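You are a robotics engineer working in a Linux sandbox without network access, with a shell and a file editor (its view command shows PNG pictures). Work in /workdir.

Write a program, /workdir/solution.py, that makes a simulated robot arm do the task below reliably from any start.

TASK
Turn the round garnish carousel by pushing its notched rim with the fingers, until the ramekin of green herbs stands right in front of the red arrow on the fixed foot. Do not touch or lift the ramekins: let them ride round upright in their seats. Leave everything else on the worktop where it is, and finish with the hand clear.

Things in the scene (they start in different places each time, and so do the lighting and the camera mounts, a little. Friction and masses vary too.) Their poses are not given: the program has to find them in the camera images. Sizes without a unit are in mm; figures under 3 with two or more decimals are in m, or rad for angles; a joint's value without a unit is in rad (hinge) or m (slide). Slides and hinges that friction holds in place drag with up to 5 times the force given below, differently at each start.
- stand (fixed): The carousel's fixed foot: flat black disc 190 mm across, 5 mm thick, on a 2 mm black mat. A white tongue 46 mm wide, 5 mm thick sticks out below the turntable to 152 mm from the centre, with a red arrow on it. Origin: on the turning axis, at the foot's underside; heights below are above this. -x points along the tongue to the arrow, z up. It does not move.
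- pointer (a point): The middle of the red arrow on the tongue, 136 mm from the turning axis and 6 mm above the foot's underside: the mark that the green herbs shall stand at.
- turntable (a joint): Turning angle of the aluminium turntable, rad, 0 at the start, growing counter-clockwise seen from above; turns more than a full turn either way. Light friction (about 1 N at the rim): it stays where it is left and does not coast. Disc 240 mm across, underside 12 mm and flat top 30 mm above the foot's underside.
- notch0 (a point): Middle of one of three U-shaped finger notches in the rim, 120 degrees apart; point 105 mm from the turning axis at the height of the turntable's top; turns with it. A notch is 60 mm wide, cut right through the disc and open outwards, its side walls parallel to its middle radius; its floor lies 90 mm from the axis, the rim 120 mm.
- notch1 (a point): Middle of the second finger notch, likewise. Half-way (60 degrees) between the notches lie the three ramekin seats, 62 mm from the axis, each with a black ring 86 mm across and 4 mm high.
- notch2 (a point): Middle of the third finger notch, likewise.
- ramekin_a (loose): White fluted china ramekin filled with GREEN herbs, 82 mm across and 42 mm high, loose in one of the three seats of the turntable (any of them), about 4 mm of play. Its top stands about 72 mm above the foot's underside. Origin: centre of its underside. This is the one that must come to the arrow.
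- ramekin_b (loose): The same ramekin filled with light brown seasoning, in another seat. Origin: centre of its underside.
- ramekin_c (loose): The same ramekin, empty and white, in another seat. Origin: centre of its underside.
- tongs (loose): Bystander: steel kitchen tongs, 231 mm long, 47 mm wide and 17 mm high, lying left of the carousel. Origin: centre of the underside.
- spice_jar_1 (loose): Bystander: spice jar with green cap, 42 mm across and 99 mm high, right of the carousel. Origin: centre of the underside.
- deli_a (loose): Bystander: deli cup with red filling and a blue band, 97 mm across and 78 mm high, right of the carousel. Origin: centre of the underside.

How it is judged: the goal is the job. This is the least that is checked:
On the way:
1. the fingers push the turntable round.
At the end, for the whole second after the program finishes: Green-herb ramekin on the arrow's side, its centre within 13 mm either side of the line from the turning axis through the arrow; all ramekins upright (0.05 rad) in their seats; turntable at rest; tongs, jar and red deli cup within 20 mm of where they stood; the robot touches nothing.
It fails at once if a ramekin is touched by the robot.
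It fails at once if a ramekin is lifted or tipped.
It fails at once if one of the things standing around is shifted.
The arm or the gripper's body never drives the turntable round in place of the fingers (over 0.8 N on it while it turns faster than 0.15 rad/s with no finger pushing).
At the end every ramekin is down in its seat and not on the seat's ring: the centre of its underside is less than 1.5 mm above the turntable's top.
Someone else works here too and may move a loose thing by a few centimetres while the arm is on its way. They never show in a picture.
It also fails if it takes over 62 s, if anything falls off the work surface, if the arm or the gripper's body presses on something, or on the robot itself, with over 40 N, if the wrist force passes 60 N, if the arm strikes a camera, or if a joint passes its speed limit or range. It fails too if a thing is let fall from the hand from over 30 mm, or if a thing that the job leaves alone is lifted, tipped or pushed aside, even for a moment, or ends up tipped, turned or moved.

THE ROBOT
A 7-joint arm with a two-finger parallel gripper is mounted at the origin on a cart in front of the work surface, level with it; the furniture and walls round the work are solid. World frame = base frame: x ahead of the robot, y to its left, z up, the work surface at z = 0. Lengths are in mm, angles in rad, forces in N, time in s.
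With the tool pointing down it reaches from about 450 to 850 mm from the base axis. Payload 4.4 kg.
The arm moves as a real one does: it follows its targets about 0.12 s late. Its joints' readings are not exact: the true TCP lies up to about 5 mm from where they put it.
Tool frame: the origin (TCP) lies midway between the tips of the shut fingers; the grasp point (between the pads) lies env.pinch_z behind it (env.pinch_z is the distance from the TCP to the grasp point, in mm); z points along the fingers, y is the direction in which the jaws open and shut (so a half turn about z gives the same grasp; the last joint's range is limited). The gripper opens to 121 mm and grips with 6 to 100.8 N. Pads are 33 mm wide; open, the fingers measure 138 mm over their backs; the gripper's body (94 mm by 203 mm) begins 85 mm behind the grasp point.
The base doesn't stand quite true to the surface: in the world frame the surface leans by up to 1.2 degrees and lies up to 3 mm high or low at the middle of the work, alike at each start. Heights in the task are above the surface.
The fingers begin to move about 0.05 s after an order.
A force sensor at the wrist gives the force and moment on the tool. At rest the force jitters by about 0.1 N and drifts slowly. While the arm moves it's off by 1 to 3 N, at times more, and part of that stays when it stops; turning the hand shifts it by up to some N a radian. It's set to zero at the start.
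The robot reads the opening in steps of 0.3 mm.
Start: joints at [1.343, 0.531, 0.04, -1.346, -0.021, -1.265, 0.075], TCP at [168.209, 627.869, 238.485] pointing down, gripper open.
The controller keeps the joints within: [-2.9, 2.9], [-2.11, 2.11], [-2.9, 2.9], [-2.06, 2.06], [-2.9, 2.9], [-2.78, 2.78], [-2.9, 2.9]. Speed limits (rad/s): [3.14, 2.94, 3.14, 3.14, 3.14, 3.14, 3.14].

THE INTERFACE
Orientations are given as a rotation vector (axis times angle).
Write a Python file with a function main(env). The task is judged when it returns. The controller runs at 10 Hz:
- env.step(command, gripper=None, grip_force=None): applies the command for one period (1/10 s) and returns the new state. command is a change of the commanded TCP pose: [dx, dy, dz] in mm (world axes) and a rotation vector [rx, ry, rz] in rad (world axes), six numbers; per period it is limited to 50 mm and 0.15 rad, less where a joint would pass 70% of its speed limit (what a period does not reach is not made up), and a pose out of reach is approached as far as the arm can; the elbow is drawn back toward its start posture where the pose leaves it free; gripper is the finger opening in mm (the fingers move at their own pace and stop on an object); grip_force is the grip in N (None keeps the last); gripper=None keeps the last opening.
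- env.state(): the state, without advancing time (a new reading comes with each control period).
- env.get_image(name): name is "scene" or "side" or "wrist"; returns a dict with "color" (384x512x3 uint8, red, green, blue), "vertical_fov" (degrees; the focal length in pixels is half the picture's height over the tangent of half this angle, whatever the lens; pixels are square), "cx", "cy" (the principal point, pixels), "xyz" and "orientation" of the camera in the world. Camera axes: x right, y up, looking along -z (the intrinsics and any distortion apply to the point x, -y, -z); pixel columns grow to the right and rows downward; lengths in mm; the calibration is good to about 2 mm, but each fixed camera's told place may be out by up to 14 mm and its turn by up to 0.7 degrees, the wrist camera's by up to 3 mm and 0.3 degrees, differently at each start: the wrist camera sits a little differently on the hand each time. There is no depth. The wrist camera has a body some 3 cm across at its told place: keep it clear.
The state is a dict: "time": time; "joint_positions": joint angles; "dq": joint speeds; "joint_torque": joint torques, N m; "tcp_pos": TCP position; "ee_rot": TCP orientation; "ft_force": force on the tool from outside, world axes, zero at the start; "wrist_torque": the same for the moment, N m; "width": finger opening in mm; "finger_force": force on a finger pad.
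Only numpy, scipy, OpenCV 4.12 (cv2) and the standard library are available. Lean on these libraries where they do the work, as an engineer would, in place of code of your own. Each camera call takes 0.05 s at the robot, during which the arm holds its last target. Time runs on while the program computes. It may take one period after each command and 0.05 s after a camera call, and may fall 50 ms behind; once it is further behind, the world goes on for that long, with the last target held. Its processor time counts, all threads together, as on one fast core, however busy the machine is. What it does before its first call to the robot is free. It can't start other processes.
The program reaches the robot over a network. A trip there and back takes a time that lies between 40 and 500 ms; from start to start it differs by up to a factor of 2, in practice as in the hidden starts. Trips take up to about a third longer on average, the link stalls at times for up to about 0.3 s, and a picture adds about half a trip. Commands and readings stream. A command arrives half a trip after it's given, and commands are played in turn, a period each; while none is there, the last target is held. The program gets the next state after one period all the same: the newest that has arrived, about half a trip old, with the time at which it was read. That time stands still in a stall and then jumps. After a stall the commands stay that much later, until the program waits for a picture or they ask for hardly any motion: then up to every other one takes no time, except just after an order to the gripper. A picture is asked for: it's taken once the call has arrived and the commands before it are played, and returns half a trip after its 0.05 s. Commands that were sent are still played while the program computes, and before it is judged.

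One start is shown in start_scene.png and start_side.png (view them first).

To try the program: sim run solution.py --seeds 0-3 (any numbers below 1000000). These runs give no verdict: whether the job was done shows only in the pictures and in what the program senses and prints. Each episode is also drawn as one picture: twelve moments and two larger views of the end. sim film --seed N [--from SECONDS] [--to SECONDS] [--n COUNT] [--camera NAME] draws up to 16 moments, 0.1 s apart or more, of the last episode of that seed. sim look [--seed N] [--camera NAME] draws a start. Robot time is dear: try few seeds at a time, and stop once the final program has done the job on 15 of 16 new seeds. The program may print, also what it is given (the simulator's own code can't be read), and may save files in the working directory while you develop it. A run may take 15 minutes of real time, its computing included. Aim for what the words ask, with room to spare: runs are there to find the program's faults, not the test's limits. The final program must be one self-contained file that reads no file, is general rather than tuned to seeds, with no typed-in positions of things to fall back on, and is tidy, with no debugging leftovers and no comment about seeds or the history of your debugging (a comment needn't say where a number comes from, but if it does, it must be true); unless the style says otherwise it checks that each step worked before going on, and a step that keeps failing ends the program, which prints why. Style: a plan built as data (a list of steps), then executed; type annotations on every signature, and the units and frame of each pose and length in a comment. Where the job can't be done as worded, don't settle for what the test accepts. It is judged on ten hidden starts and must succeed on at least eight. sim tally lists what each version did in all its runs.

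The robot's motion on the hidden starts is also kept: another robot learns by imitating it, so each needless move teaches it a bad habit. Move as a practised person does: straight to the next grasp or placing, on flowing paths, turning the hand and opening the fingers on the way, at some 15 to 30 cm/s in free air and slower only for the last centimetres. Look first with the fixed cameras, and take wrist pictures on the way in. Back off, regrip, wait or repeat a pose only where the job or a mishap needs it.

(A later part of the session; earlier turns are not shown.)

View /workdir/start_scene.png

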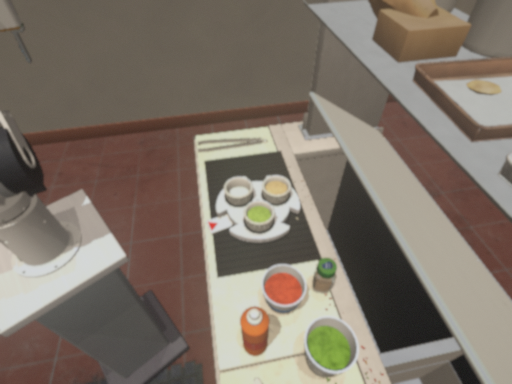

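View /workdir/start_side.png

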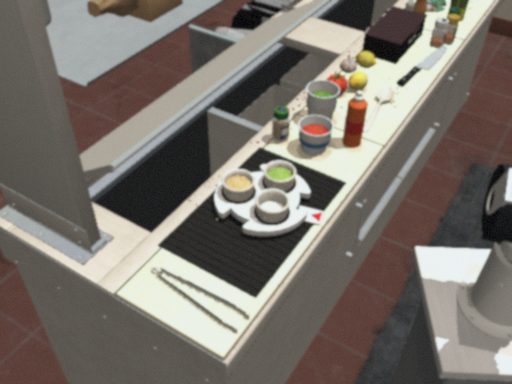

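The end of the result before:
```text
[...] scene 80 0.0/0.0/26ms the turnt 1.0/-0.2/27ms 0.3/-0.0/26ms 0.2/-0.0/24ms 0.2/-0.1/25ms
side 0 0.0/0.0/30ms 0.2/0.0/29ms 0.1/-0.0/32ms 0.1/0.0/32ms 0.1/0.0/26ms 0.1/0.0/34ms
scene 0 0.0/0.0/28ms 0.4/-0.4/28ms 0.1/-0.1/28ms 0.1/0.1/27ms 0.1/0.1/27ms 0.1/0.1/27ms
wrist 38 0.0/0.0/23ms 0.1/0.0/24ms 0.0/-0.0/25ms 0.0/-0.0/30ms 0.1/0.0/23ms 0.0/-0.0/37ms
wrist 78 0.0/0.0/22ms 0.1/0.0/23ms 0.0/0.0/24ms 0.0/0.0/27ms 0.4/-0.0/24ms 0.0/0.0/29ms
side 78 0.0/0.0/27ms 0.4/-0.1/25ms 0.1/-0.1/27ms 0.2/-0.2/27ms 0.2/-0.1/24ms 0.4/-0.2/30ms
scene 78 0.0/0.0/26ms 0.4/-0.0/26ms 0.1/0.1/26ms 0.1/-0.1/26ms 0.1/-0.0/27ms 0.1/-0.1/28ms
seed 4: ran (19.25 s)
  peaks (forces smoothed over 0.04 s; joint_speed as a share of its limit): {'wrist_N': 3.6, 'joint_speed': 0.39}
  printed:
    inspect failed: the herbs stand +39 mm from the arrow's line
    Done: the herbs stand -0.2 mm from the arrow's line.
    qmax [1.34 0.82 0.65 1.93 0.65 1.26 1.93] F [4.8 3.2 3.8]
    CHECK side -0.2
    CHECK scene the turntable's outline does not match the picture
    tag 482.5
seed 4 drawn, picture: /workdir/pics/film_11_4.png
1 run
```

```bash
cd /workdir; cat solution.py; sim run solution.py --seeds 100-105
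```

```text
"""Turn the garnish carousel until the green herbs stand at the red arrow.

The shut fingers go down into one notch and push it round in a single stroke
along the robot's side of the rim, the hand turning with the turntable.

Lengths are in mm, angles in rad, forces in N, times in s. Frames:
  world  the robot's base frame; a bearing is an angle about its z axis, from +x.
  notch  origin on the turning axis at the foot's underside, x out through the
         middle of a notch, y counter-clockwise, z up.
A hand pose is the array [x, y, z, yaw, lean]: the TCP (mm, world), the bearing of
the tool's x axis (rad) and the tilt of the hand's top away from the base (rad).
"""
from contextlib import suppress
from dataclasses import dataclass
from typing import Any, Callable

import cv2
import numpy as np
from scipy.interpolate import BPoly
from scipy.ndimage import map_coordinates
from scipy.optimize import least_squares
from scipy.spatial.transform import Rotation
from scipy.stats import circmean

# The carousel: mm, radii from the turning axis, heights above the foot's underside.
MAT_THICKNESS = 2.0
RIM_RADIUS = 120.0
DISC_BOTTOM, DISC_TOP = 12.0, 30.0
NOTCH_FLOOR, NOTCH_HALF_WIDTH = 90.0, 30.0
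SEAT_RADIUS = 62.0
RAMEKIN_RADIUS, RAMEKIN_TOP = 41.0, 72.0
HERBS_HEIGHT = 63.0
ARROW_RADIUS, ARROW_HEIGHT = 136.0, 6.0
SEAT_BEARINGS = np.radians([0.0, 120.0, -120.0])  # rad from the herbs' seat
NOTCH_BEARINGS = np.radians([60.0, -60.0, 180.0])  # rad from the herbs' seat

# The TCP in the notch frame, mm.
FINGER_X = 116.0
ENTRY_Y = 8.0  # on the way down, towards the wall that will be pushed
PUSH_Y = NOTCH_HALF_WIDTH - 8.5  # a shut finger's back lies on the wall
RELEASE_GAP = 6.0  # from that wall, on the way up
PUSH_Z = 18.0
HOVER_Z = 115.0

PERIOD = 0.1  # s
TRAVEL_SPEED, LIFT_SPEED, WORK_SPEED = 290.0, 200.0, 130.0  # mm/s
YAW_RATE = 1.2  # rad/s
INNER_REACH = 450.0  # mm from the base axis, the least with the hand pointing down
UPRIGHT_REACH = 540.0  # mm from the base axis at which the hand points straight down
LEAN_RATE = 0.0013  # rad per mm of reach
GRIP_FORCE = 25.0  # N
AIM_TOLERANCE = 6.0  # mm of the herbs' seat from its place before the arrow
MAX_FAILURES = 3  # of any one step


class StepFailed(Exception):
    """A step's check did not hold; the message says why."""


def wrap(angle: float | np.ndarray) -> float | np.ndarray:
    """The same angle or angles (rad) between -pi and pi."""
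    return (angle + np.pi) % (2 * np.pi) - np.pi


def bearing_of(vector: np.ndarray) -> float:
    """Bearing (rad) of a world vector."""
    return float(np.arctan2(vector[1], vector[0]))


def turned(points: np.ndarray, angle: float | np.ndarray) -> np.ndarray:
    """Points (..., 3) turned about z by an angle (rad), or by angles that broadcast."""
    flat = (points[..., 0] + 1j * points[..., 1]) * np.exp(1j * angle)
    return np.stack(np.broadcast_arrays(flat.real, flat.imag, points[..., 2]), axis=-1)


# ---------------------------------------------------------------- seeing

@dataclass(frozen=True)
class Carousel:
    centre: np.ndarray  # turning axis at the foot's underside: mm, world
    herbs: float  # bearing of the herbs' seat from the axis: rad, world


class Picture:
    """One camera picture with its pinhole geometry."""

    def __init__(self, image: dict) -> None:
        self.rgb = image["color"].astype(np.float32)
        self.grey = cv2.GaussianBlur(self.rgb.min(axis=2), (0, 0), 0.7)
        self.eye = np.asarray(image["xyz"], float)  # mm, world
        self.axes = Rotation.from_rotvec(image["orientation"]).as_matrix() * [1, -1, -1]
        self.focal = len(self.rgb) / 2 / np.tan(np.radians(image["vertical_fov"]) / 2)
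        self.principal = np.array([image["cx"], image["cy"]])

    def project(self, points: np.ndarray) -> np.ndarray:
        """Pixels (column, row) of points (mm, world)."""
        local = (points - self.eye) @ self.axes
        return self.principal + self.focal * local[..., :2] / local[..., 2:]

    def on_plane(self, pixels: np.ndarray, z: float | np.ndarray) -> np.ndarray:
        """Points (mm, world) at height z (mm, world) that these pixels show."""
        rays = np.c_[(pixels - self.principal) / self.focal, np.ones(len(pixels))] @ self.axes.T
        return self.eye + rays * (z - self.eye[2]) / rays[:, 2:]

    def brightness(self, points: np.ndarray) -> np.ndarray:
        """Grey level seen at points (mm, world); NaN outside the picture."""
        pixels = self.project(points)
        return map_coordinates(self.grey, [pixels[..., 1], pixels[..., 0]], order=1, cval=np.nan)

    def patches(self, mask: np.ndarray, z: float, areas: tuple[float, float]) -> list[np.ndarray]:
        """Centres (mm, world) of the mask's patches at height z (mm) with an area in range (mm^2)."""
        centres = []
        for contour in cv2.findContours(mask.astype(np.uint8), cv2.RETR_LIST, cv2.CHAIN_APPROX_SIMPLE)[0]:
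            m = cv2.moments(self.on_plane(contour[:, 0], z)[:, None, :2].astype(np.float32))
            if areas[0] < m["m00"] < areas[1]:
                centres.append(np.array([m["m10"] / m["m00"], m["m01"] / m["m00"], z]))
        return centres


def turntable_outline() -> tuple[np.ndarray, np.ndarray]:
    """Points (mm from the foot's origin, herbs along +x) and outward normals of the top edge."""
    out = np.array([1.0, 0.0, 0.0])
    rim = turned(out, np.radians(np.linspace(18, 102, 24)))
    floor = turned(out, np.radians(np.linspace(-10, 10, 5)))
    points, normals = [rim * RIM_RADIUS, floor * NOTCH_FLOOR], [rim, floor]
    for side in (-1, 1):
        points.append(np.linspace([94, side * NOTCH_HALF_WIDTH, 0], [111, side * NOTCH_HALF_WIDTH, 0], 7))
        normals.append(np.tile([0, -side, 0], (7, 1)))
    return (turned(np.vstack(points), NOTCH_BEARINGS[:, None]).reshape(-1, 3) + [0, 0, DISC_TOP],
            turned(np.vstack(normals), NOTCH_BEARINGS[:, None]).reshape(-1, 3))


OUTLINE, NORMALS = turntable_outline()


def visible_edges(picture: Picture, carousel: Carousel) -> tuple[np.ndarray, np.ndarray]:
    """Points (mm, OUTLINE's frame) and normals of the disc's edges that no ramekin hides."""
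    eye = turned(picture.eye - carousel.centre, -carousel.herbs)
    facing = np.sum((eye - OUTLINE) * NORMALS, axis=1) > 0
    points = np.vstack([OUTLINE, OUTLINE[facing] - [0, 0, DISC_TOP - DISC_BOTTOM]])
    normals = np.vstack([NORMALS, NORMALS[facing]])
    seats = turned(np.array([SEAT_RADIUS, 0, 0]), SEAT_BEARINGS)
    seen = np.ones(len(points), bool)
    for height in ((DISC_TOP + RAMEKIN_TOP) / 2, RAMEKIN_TOP):
        sight = points + (eye - points) * (height - points[:, 2:]) / (eye[2] - points[:, 2:])
        seen &= np.linalg.norm((sight[:, None] - seats)[..., :2], axis=2).min(axis=1) > RAMEKIN_RADIUS + 3
    return points[seen], normals[seen]


def guess_carousel(picture: Picture, z: float) -> Carousel:
    """The bright notched disc round a green patch, with its foot at height z (mm, world)."""
    red, green, blue = cv2.split(picture.rgb)
    is_green = (green > 1.02 * red) & (green > 1.3 * blue) & (green > 40)
    herbs = picture.patches(is_green, z + HERBS_HEIGHT, (1200, 5200))
    if not herbs:
        raise StepFailed("no green herbs in sight")
    bearings = np.radians(np.arange(0, 360, 3))
    centres = np.array(herbs)[:, None] - turned(np.array([SEAT_RADIUS, 0, HERBS_HEIGHT]), bearings)
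    inside, outside = (picture.brightness(centres[:, :, None] + turned(OUTLINE + gap * NORMALS, bearings[:, None]))
                       for gap in (-6, 10))
    contrast = np.nansum(inside - outside, axis=2)
    patch, turn = np.unravel_index(contrast.argmax(), contrast.shape)
    return Carousel(centres[patch, turn], bearings[turn])


def fit_edges(picture: Picture, carousel: Carousel, search: float, fit_height: bool) -> tuple[Carousel, int]:
    """Fit the outline to the edges within `search` mm of it; also count the points that agree."""
    points, normals = visible_edges(picture, carousel)
    offsets = np.linspace(-search, search, 49)
    probes = carousel.centre + turned(points[:, None] + offsets[:, None] * normals[:, None], carousel.herbs)
    darkening = -np.gradient(picture.brightness(probes), offsets, axis=1)  # grey levels per mm
    sharp = darkening.max(axis=1) > 5
    if sharp.sum() < 20:
        return carousel, 0
    edges = picture.project(probes[sharp, darkening[sharp].argmax(axis=1)])
    points, normals = points[sharp], normals[sharp]

    def moved(change: np.ndarray) -> Carousel:
        rise = change[3] if fit_height else 0.0
        return Carousel(carousel.centre + [change[0], change[1], rise], carousel.herbs + change[2] / RIM_RADIUS)

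    def misfit(change: np.ndarray) -> np.ndarray:
        trial = moved(change)
        seen = turned(picture.on_plane(edges, trial.centre[2] + points[:, 2:]) - trial.centre, -trial.herbs)
        return np.sum((seen - points) * normals, axis=1)

    fit = least_squares(misfit, np.zeros(3 + fit_height), loss="soft_l1", f_scale=0.7, ftol=1e-3)
    return moved(fit.x), int(np.sum(np.abs(fit.fun) < 2.0))


def find_carousel(picture: Picture, fit_height: bool = False) -> Carousel:
    """The carousel as one picture shows it; from close by, its size also gives its height."""
    carousel = guess_carousel(picture, MAT_THICKNESS)
    for search in (12.0, 7.0, 4.0):
        carousel, agreeing = fit_edges(picture, carousel, search, fit_height)
    if agreeing < 30:
        raise StepFailed("the turntable's outline does not match the picture")
    return carousel


def find_arrow(picture: Picture, carousel: Carousel) -> float:
    """Bearing (rad, world) of the red arrow from the turning axis."""
    red, green, blue = cv2.split(picture.rgb)
    redness = red - np.maximum(green, blue)
    spots = picture.patches(redness > 35 + 0.25 * red, carousel.centre[2] + ARROW_HEIGHT, (30, 450))
    misses = [abs(np.linalg.norm(spot - carousel.centre) - ARROW_RADIUS) for spot in spots]
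    if min(misses, default=np.inf) > 14:
        raise StepFailed("no red arrow in sight")
    return bearing_of(spots[np.argmin(misses)] - carousel.centre)


# ---------------------------------------------------------------- moving

def hand_pose(centre: np.ndarray, notch: float, y: float, z: float) -> np.ndarray:
    """Hand pose facing the axis `centre` (mm, world), with the TCP at y, z (mm, notch frame).

    `notch` is the notch's angle (rad, counter-clockwise) from the rim's point nearest the base.
    The lean keeps the wrist within reach on the near side and clear of the furniture on the far side.
    """
    yaw = bearing_of(centre) + notch
    tcp = centre + turned(np.array([FINGER_X, y, z]), yaw + np.pi)
    return np.array([*tcp, yaw, LEAN_RATE * (UPRIGHT_REACH - np.hypot(*tcp[:2]))])


def tool_rotation(pose: np.ndarray) -> Rotation:
    """The tool's orientation (world) in a hand pose."""
    lean = Rotation.from_rotvec(turned(np.array([0, pose[4], 0]), bearing_of(pose)))
    return lean * Rotation.from_euler("xz", [np.pi, pose[3]])


def curve(*controls: np.ndarray) -> np.ndarray:
    """Closely spaced points of the Bezier curve with these control points, in their units."""
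    return BPoly(np.array(controls)[:, None], [0, 1])(np.linspace(0, 1, 100))


class Arm:
    """Streams paths of hand poses to the robot, with the fingers shut."""

    def __init__(self, env: Any) -> None:
        self.env = env
        self.state = env.state()
        self.rotation = Rotation.from_rotvec(self.state["ee_rot"])  # commanded, world
        self.pose = np.array([*self.state["tcp_pos"], bearing_of(self.rotation.apply([1, 0, 0])), 0.0])

    def command(self, pose: np.ndarray) -> None:
        """Aim at a hand pose for one period."""
        rotation = tool_rotation(pose)
        change = np.r_[pose[:3] - self.pose[:3], (rotation * self.rotation.inv()).as_rotvec()]
        self.state = self.env.step(change, gripper=0.0, grip_force=GRIP_FORCE)
        self.pose, self.rotation = pose, rotation

    def follow(self, path: np.ndarray, speed: float, ramp: float, max_force: float = np.inf) -> None:
        """Run along hand poses at `speed` (mm/s), easing in and out over `ramp` (s).

        Stops if the wrist force changes by more than `max_force` (N).
        """
        steps = np.diff(path, axis=0)
        times = np.maximum(np.linalg.norm(steps[:, :3], axis=1) / speed, np.abs(steps[:, 3]) / YAW_RATE)
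        times = np.r_[0, np.cumsum(times)]
        pace = np.convolve(np.ones(int(times[-1] / PERIOD) + 1), np.hanning(round(ramp / PERIOD) + 2)[1:-1])
        force = np.array(self.state["ft_force"])
        for time in times[-1] * np.cumsum(pace) / pace.sum():
            self.command(np.array([np.interp(time, times, column) for column in path.T]))
            if np.linalg.norm(self.state["ft_force"] - force) > max_force:
                raise StepFailed(f"the hand met more than {max_force:.0f} N")

    def check_arrival(self, tolerance: float) -> None:
        """Give the TCP up to a second to come within `tolerance` (mm) of its target."""
        for _ in range(round(1 / PERIOD)):
            if np.linalg.norm(self.state["tcp_pos"] - self.pose[:3]) < tolerance:
                return
            self.command(self.pose)
        raise StepFailed("the hand did not reach its target")


# ---------------------------------------------------------------- the job

@dataclass
class Job:
    """What the steps share."""
    arm: Arm
    carousel: Carousel | None = None
    arrow: float = 0.0  # bearing of the arrow from the axis: rad, world
    notch: float = 0.0  # the notch to push: rad from the herbs' seat
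    stroke: np.ndarray | None = None  # its start and end: rad from the rim's point nearest the base

    def picture(self, camera: str) -> Picture:
        """A new picture from the named camera."""
        return Picture(self.arm.env.get_image(camera))

    def way_of(self, notch: float) -> np.ndarray:
        """Start and end of a notch's way round: rad from the rim's point nearest the base."""
        nearest = bearing_of(-self.carousel.centre)
        return notch + np.array([wrap(self.carousel.herbs - nearest), wrap(self.arrow - nearest)])

    def stroke_pose(self, progress: float, y: float, z: float) -> np.ndarray:
        """Hand pose at a share of the stroke; y (towards the pushed wall) and z in mm, notch frame."""
        start, end = self.stroke
        return hand_pose(self.carousel.centre, start + progress * (end - start), np.sign(end - start) * y, z)


def survey(job: Job) -> None:
    """Find the carousel and the arrow with the fixed cameras."""
    centres, bearings = [], []
    for camera in ("side", "scene"):
        picture = job.picture(camera)
        try:
            carousel = find_carousel(picture)
            bearings.append([carousel.herbs, find_arrow(picture, carousel)])
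            centres.append(carousel.centre)
        except StepFailed as reason:
            print(f"{camera} camera: {reason}")
    if not centres or np.linalg.norm(centres[0] - centres[-1]) > 70:
        raise StepFailed("the fixed cameras give no consistent view of the carousel")
    herbs, job.arrow = circmean(bearings, axis=0)
    job.carousel = Carousel(np.mean(centres, axis=0), herbs)


def approach(job: Job) -> None:
    """Swing round the base to above the notch whose way keeps nearest the robot."""
    job.notch = min(NOTCH_BEARINGS, key=lambda notch: np.abs(job.way_of(notch)).max())
    job.stroke = job.way_of(job.notch)
    # Hand poses with x, y replaced by the reach (mm) and bearing (rad) from the base.
    start, end = (np.array([np.hypot(*pose[:2]), bearing_of(pose), *pose[2:]])
                  for pose in (job.arm.pose, job.stroke_pose(0, ENTRY_Y, HOVER_Z)))
    middle = (start + end) / 2
    chord_reach = middle[0] * np.cos((end[1] - start[1]) / 2)
    middle[0] = max(chord_reach, min(middle[0], INNER_REACH))
    middle[2] = max(start[2], end[2])
    path = curve(start, middle, end)
    path[:, :2] = path[:, :1] * np.c_[np.cos(path[:, 1]), np.sin(path[:, 1])]
    job.arm.follow(path, TRAVEL_SPEED, ramp=0.7, max_force=25.0)
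    job.arm.check_arrival(10.0)
    if job.arm.state["width"] > 2.0:
        raise StepFailed("the fingers did not shut")


def sight_notch(job: Job) -> None:
    """Measure the carousel closely with the wrist camera."""
    seen = find_carousel(job.picture("wrist"), fit_height=True)
    if np.linalg.norm(seen.centre - job.carousel.centre) > 40 or abs(wrap(seen.herbs - job.carousel.herbs)) > 0.2:
        raise StepFailed("the notch is not under the fingers")
    job.carousel = seen
    job.stroke += wrap(job.way_of(job.notch) - job.stroke)  # keeps the chosen way round


def enter_notch(job: Job) -> None:
    """Lower the fingers into the notch, clear of its walls."""
    above, inside = (job.stroke_pose(0, ENTRY_Y, z) for z in (RAMEKIN_TOP, PUSH_Z))
    job.arm.follow(curve(job.arm.pose, above, above, inside), WORK_SPEED, ramp=0.5, max_force=10.0)
    job.arm.check_arrival(8.0)


def push_round(job: Job) -> None:
    """Take up the gap to the notch's wall and push it round to the end of the stroke."""
    arc = [job.stroke_pose(progress, PUSH_Y, PUSH_Z) for progress in np.linspace(0, 1, 100)]
    job.arm.follow(np.array([job.arm.pose, *arc]), WORK_SPEED, ramp=0.8, max_force=20.0)
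    job.arm.check_arrival(4.0)


def withdraw(job: Job) -> None:
    """Ease off the wall and lift the fingers clear."""
    start, end = job.stroke
    eased = job.arm.pose.copy()
    eased[:3] += turned(np.array([0, np.sign(end - start) * RELEASE_GAP, 0]), eased[3])
    clear = eased.copy()
    clear[2] = job.carousel.centre[2] + HOVER_Z
    job.arm.follow(curve(job.arm.pose, eased, eased, clear), LIFT_SPEED, ramp=0.4)
    job.arm.check_arrival(15.0)


def inspect(job: Job) -> None:
    """Check that the herbs stand at the arrow, with the first camera that shows both."""
    for camera in ("wrist", "side", "scene"):
        picture = job.picture(camera)
        try:
            carousel = find_carousel(picture, fit_height=camera == "wrist")
            job.carousel, job.arrow = carousel, find_arrow(picture, carousel)
            break
        except StepFailed as reason:
            print(f"{camera} camera: {reason}")
    else:
        raise StepFailed("no camera shows both the herbs and the arrow")
    miss = SEAT_RADIUS * wrap(job.carousel.herbs - job.arrow)  # mm, counter-clockwise
    if abs(miss) > AIM_TOLERANCE:
        raise StepFailed(f"the herbs stand {miss:+.0f} mm from the arrow's line")
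    print(f"Done: the herbs stand {miss:+.1f} mm from the arrow's line.")


@dataclass(frozen=True)
class Step:
    action: Callable[[Job], None]  # raises StepFailed if it did not work
    on_failure: Callable[[Job], None]  # the step at which the plan then resumes


PLAN = [
    Step(survey, on_failure=survey),
    Step(approach, on_failure=survey),
    Step(sight_notch, on_failure=survey),
    Step(enter_notch, on_failure=withdraw),
    Step(push_round, on_failure=withdraw),
    Step(withdraw, on_failure=withdraw),
    Step(inspect, on_failure=approach),
]


def execute(plan: list[Step], job: Job) -> None:
    """Run the steps in order; a step that keeps failing ends the program."""
    actions = [step.action for step in plan]
    failures = [0] * len(plan)
    index = 0
    while index < len(plan):
        step = plan[index]
        try:
            step.action(job)
            index += 1
        except StepFailed as reason:
            failures[index] += 1
            print(f"{step.action.__name__} failed: {reason}")
            if failures[index] == MAX_FAILURES:
                print(f"Giving up: {step.action.__name__} failed {MAX_FAILURES} times.")
                if step.on_failure is withdraw:
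                    with suppress(StepFailed):
                        withdraw(job)
                return
            index = actions.index(step.on_failure)


def main(env: Any) -> None:
    cv2.setNumThreads(1)
    execute(PLAN, Job(Arm(env)))
seed 100: ran (9.76 s)
  peaks (forces smoothed over 0.04 s; joint_speed as a share of its limit): {'wrist_N': 5.3, 'joint_speed': 0.33}
  printed:
    Done: the herbs stand +0.7 mm from the arrow's line.
seed 101: ran (13.65 s)
  peaks (forces smoothed over 0.04 s; joint_speed as a share of its limit): {'wrist_N': 6.53, 'joint_speed': 0.36}
  printed:
    Done: the herbs stand +1.1 mm from the arrow's line.
seed 102: ran (13.1 s)
  peaks (forces smoothed over 0.04 s; joint_speed as a share of its limit): {'wrist_N': 6.37, 'joint_speed': 0.36}
  printed:
    Done: the herbs stand +0.6 mm from the arrow's line.
seed 103: ran (12.61 s)
  peaks (forces smoothed over 0.04 s; joint_speed as a share of its limit): {'wrist_N': 6.79, 'joint_speed': 0.39}
  printed:
    Done: the herbs stand -1.3 mm from the arrow's line.
seed 104: ran (10.26 s)
  peaks (forces smoothed over 0.04 s; joint_speed as a share of its limit): {'wrist_N': 3.91, 'joint_speed': 0.33}
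  printed:
    Done: the herbs stand -0.1 mm from the arrow's line.
seed 105: ran (10.27 s)
  peaks (forces smoothed over 0.04 s; joint_speed as a share of its limit): {'wrist_N': 2.92, 'joint_speed': 0.3}
  printed:
    Done: the herbs stand -1.2 mm from the arrow's line.
seed 100 drawn, picture: /workdir/pics/film_17_100.png
seed 101 drawn, picture: /workdir/pics/film_17_101.png
seed 102 drawn, picture: /workdir/pics/film_17_102.png
seed 103 drawn, picture: /workdir/pics/film_17_103.png
seed 104 drawn, picture: /workdir/pics/film_17_104.png
seed 105 drawn, picture: /workdir/pics/film_17_105.png
6 run
```

```bash
cd /workdir; sim run solution.py --seeds 106-115 | grep -v drawn; sim tally; python3 - <<'E'
import cv2,glob,numpy as np
T=[]
for s in range(100,116):
    i=cv2.imread(glob.glob(f'/workdir/pics/film_*_{s}.png')[0])
    z=lambda a:cv2.resize(a[65:225,100:230],(260,320),interpolation=cv2.INTER_CUBIC)
    t=np.hstack([z(i[:225,:300]),z(i[450:675,900:]),cv2.resize(i[675:995,70:570],(500,320))])
    cv2.putText(t,str(s),(5,310),0,.8,(0,255,255),2);T.append(t)
for k,n in((0,'o'),(8,'w')): cv2.imwrite(f'/workdir/{n}.png',np.vstack([np.hstack(T[j:j+2]) for j in range(k,k+8,2)]))
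E
```

View /workdir/o.png

View /workdir/w.png

```text
seed 106: ran (11.17 s)
  peaks (forces smoothed over 0.04 s; joint_speed as a share of its limit): {'wrist_N': 4.91, 'joint_speed': 0.35}
  printed:
    Done: the herbs stand -1.8 mm from the arrow's line.
seed 107: ran (10.82 s)
  peaks (forces smoothed over 0.04 s; joint_speed as a share of its limit): {'wrist_N': 3.53, 'joint_speed': 0.31}
  printed:
    Done: the herbs stand -0.4 mm from the arrow's line.
seed 108: ran (12.17 s)
  peaks (forces smoothed over 0.04 s; joint_speed as a share of its limit): {'wrist_N': 5.25, 'joint_speed': 0.41}
  printed:
    Done: the herbs stand -1.1 mm from the arrow's line.
seed 109: ran (13.73 s)
  peaks (forces smoothed over 0.04 s; joint_speed as a share of its limit): {'wrist_N': 5.99, 'joint_speed': 0.37}
  printed:
    Done: the herbs stand -0.8 mm from the arrow's line.
seed 110: ran (10.74 s)
  peaks (forces smoothed over 0.04 s; joint_speed as a share of its limit): {'wrist_N': 5.54, 'joint_speed': 0.33}
  printed:
    Done: the herbs stand -2.0 mm from the arrow's line.
seed 111: ran (12.51 s)
  peaks (forces smoothed over 0.04 s; joint_speed as a share of its limit): {'wrist_N': 3.52, 'joint_speed': 0.38}
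  printed:
    Done: the herbs stand -1.1 mm from the arrow's line.
seed 112: ran (9.83 s)
  peaks (forces smoothed over 0.04 s; joint_speed as a share of its limit): {'wrist_N': 3.32, 'joint_speed': 0.33}
  printed:
    Done: the herbs stand -1.5 mm from the arrow's line.
seed 113: ran (10.3 s)
  peaks (forces smoothed over 0.04 s; joint_speed as a share of its limit): {'wrist_N': 2.54, 'joint_speed': 0.34}
  printed:
    Done: the herbs stand +0.5 mm from the arrow's line.
seed 114: ran (12.17 s)
  peaks (forces smoothed over 0.04 s; joint_speed as a share of its limit): {'wrist_N': 3.91, 'joint_speed': 0.36}
  printed:
    Done: the herbs stand +0.8 mm from the arrow's line.
seed 115: ran (9.87 s)
  peaks (forces smoothed over 0.04 s; joint_speed as a share of its limit): {'wrist_N': 5.77, 'joint_speed': 0.29}
  printed:
    Done: the herbs stand -1.3 mm from the arrow's line.
10 run
version 1, probe.py: 6 runs, on seeds 0-5; peak wrist force 0 N, highest fall 0 mm, largest shift of a thing to be left alone 0 mm
version 2, dev.py: 1 runs, on seeds 3; peak wrist force 6 N, highest fall 0 mm, largest shift of a thing to be left alone 0 mm
version 3, dev.py: 3 runs, on seeds 0-2; peak wrist force 7 N, highest fall 0 mm, largest shift of a thing to be left alone 0 mm
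version 4, dev_short.py: 1 runs, on seeds 4; peak wrist force 4 N, highest fall 0 mm, largest shift of a thing to be left alone 0 mm
version 5, solution.py as it stands: 16 runs, on seeds 100-115; peak wrist force 7 N, highest fall 0 mm, largest shift of a thing to be left alone 0 mm
```

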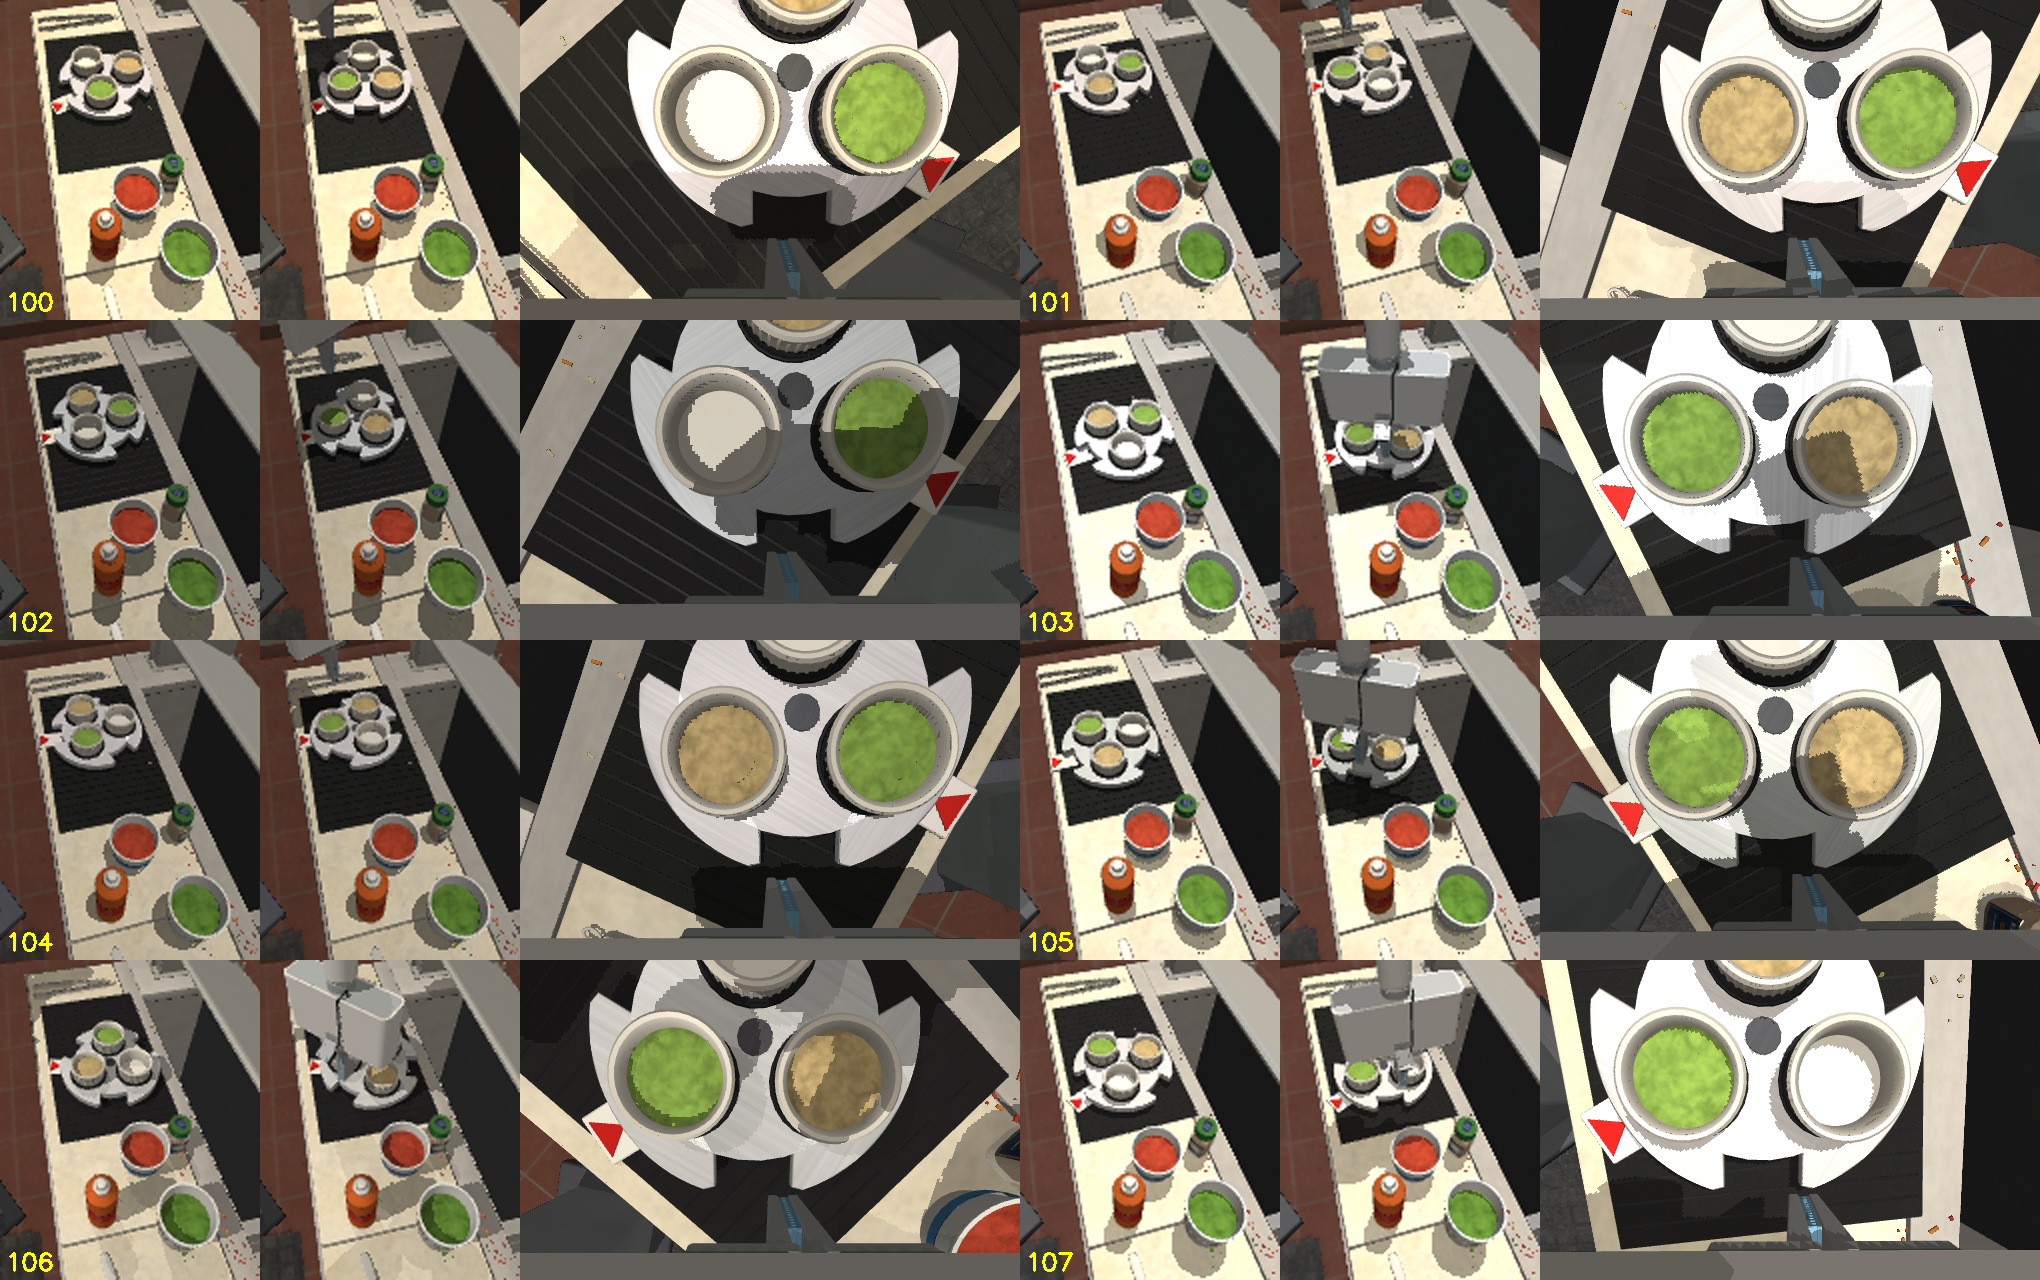

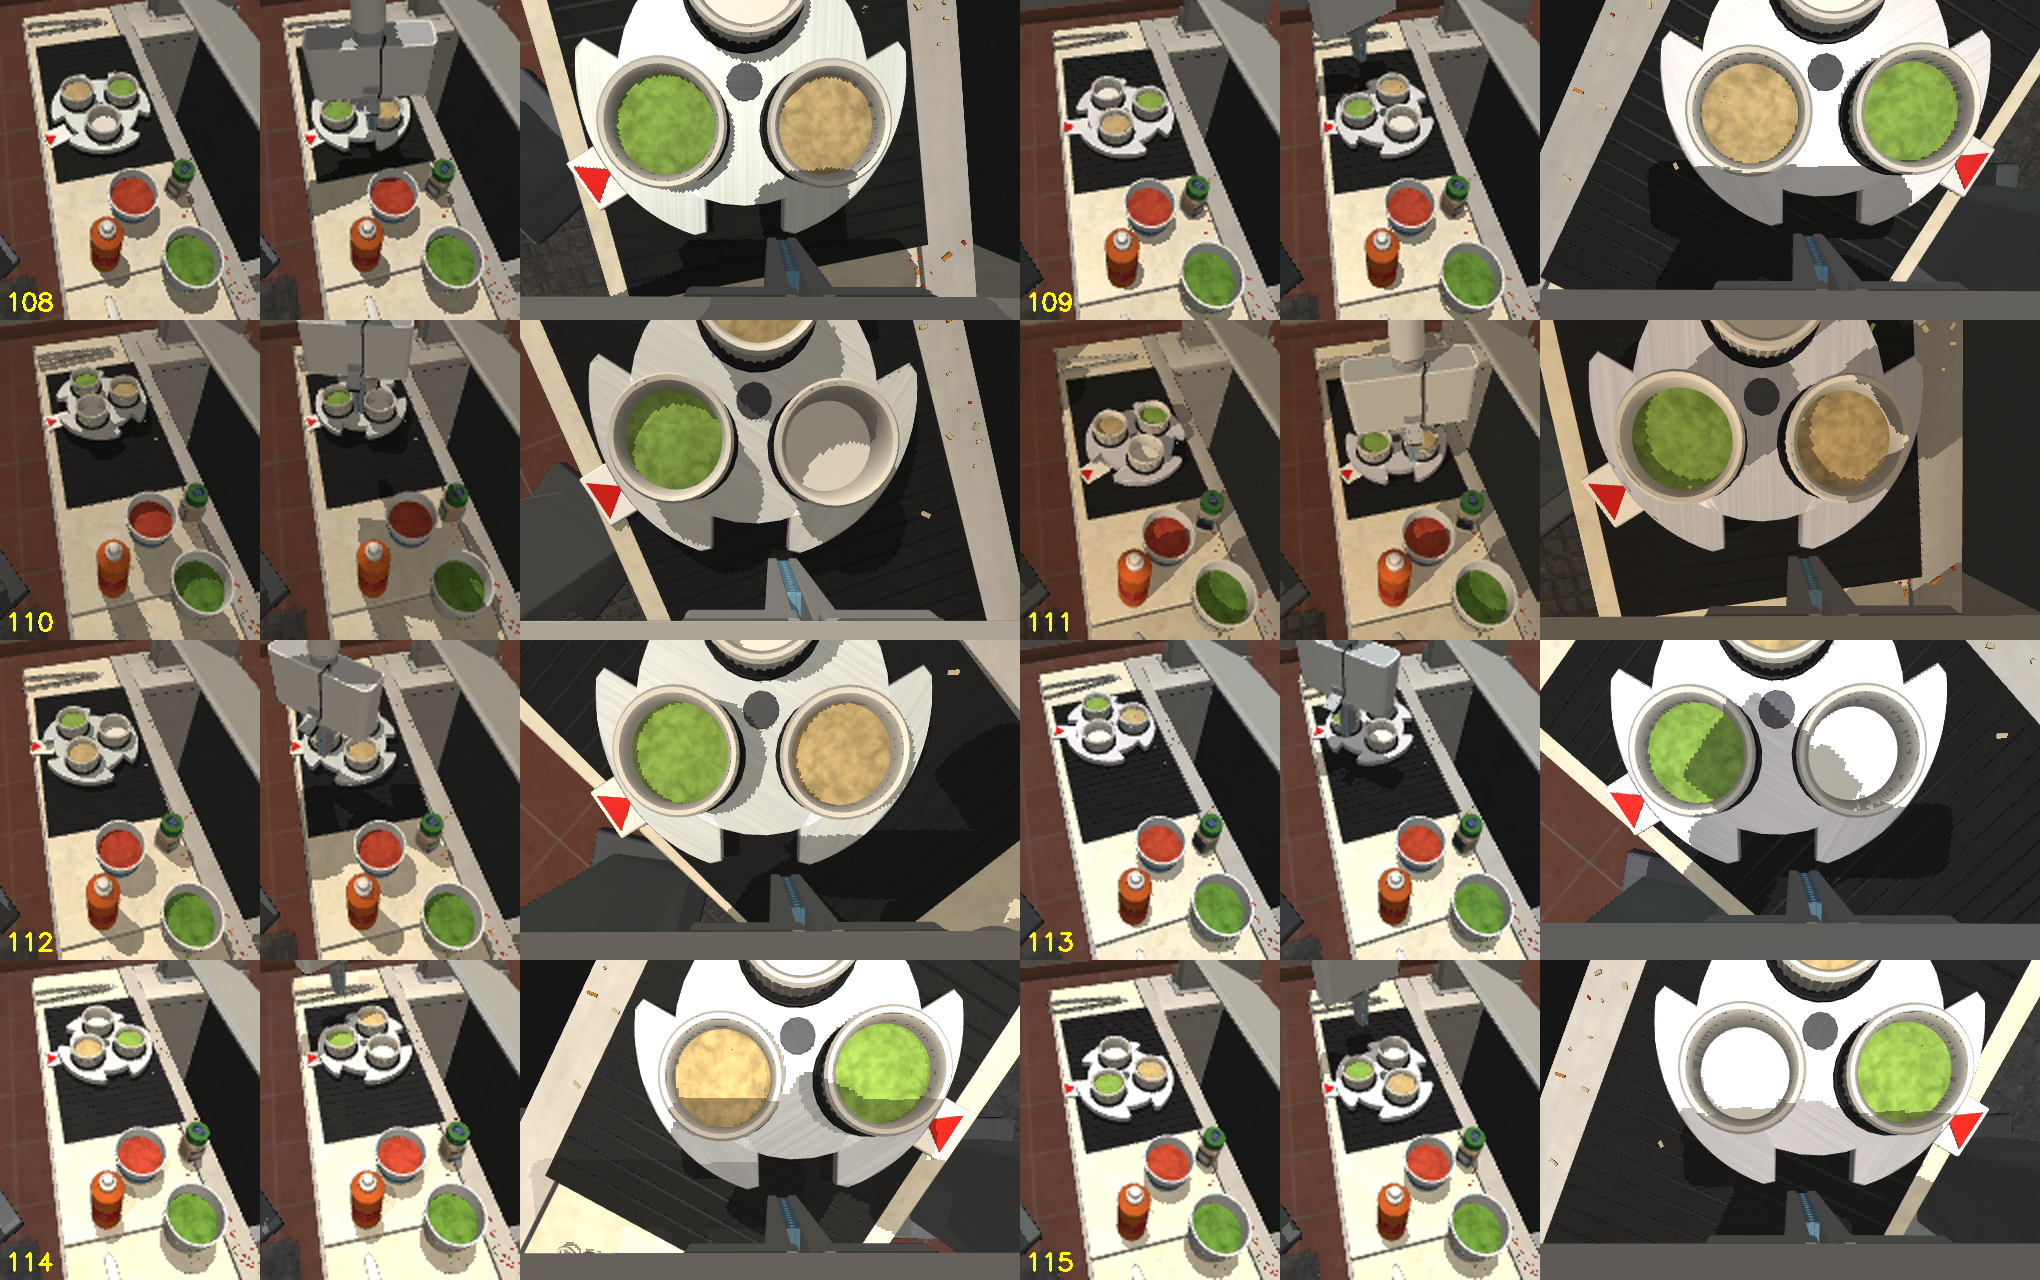

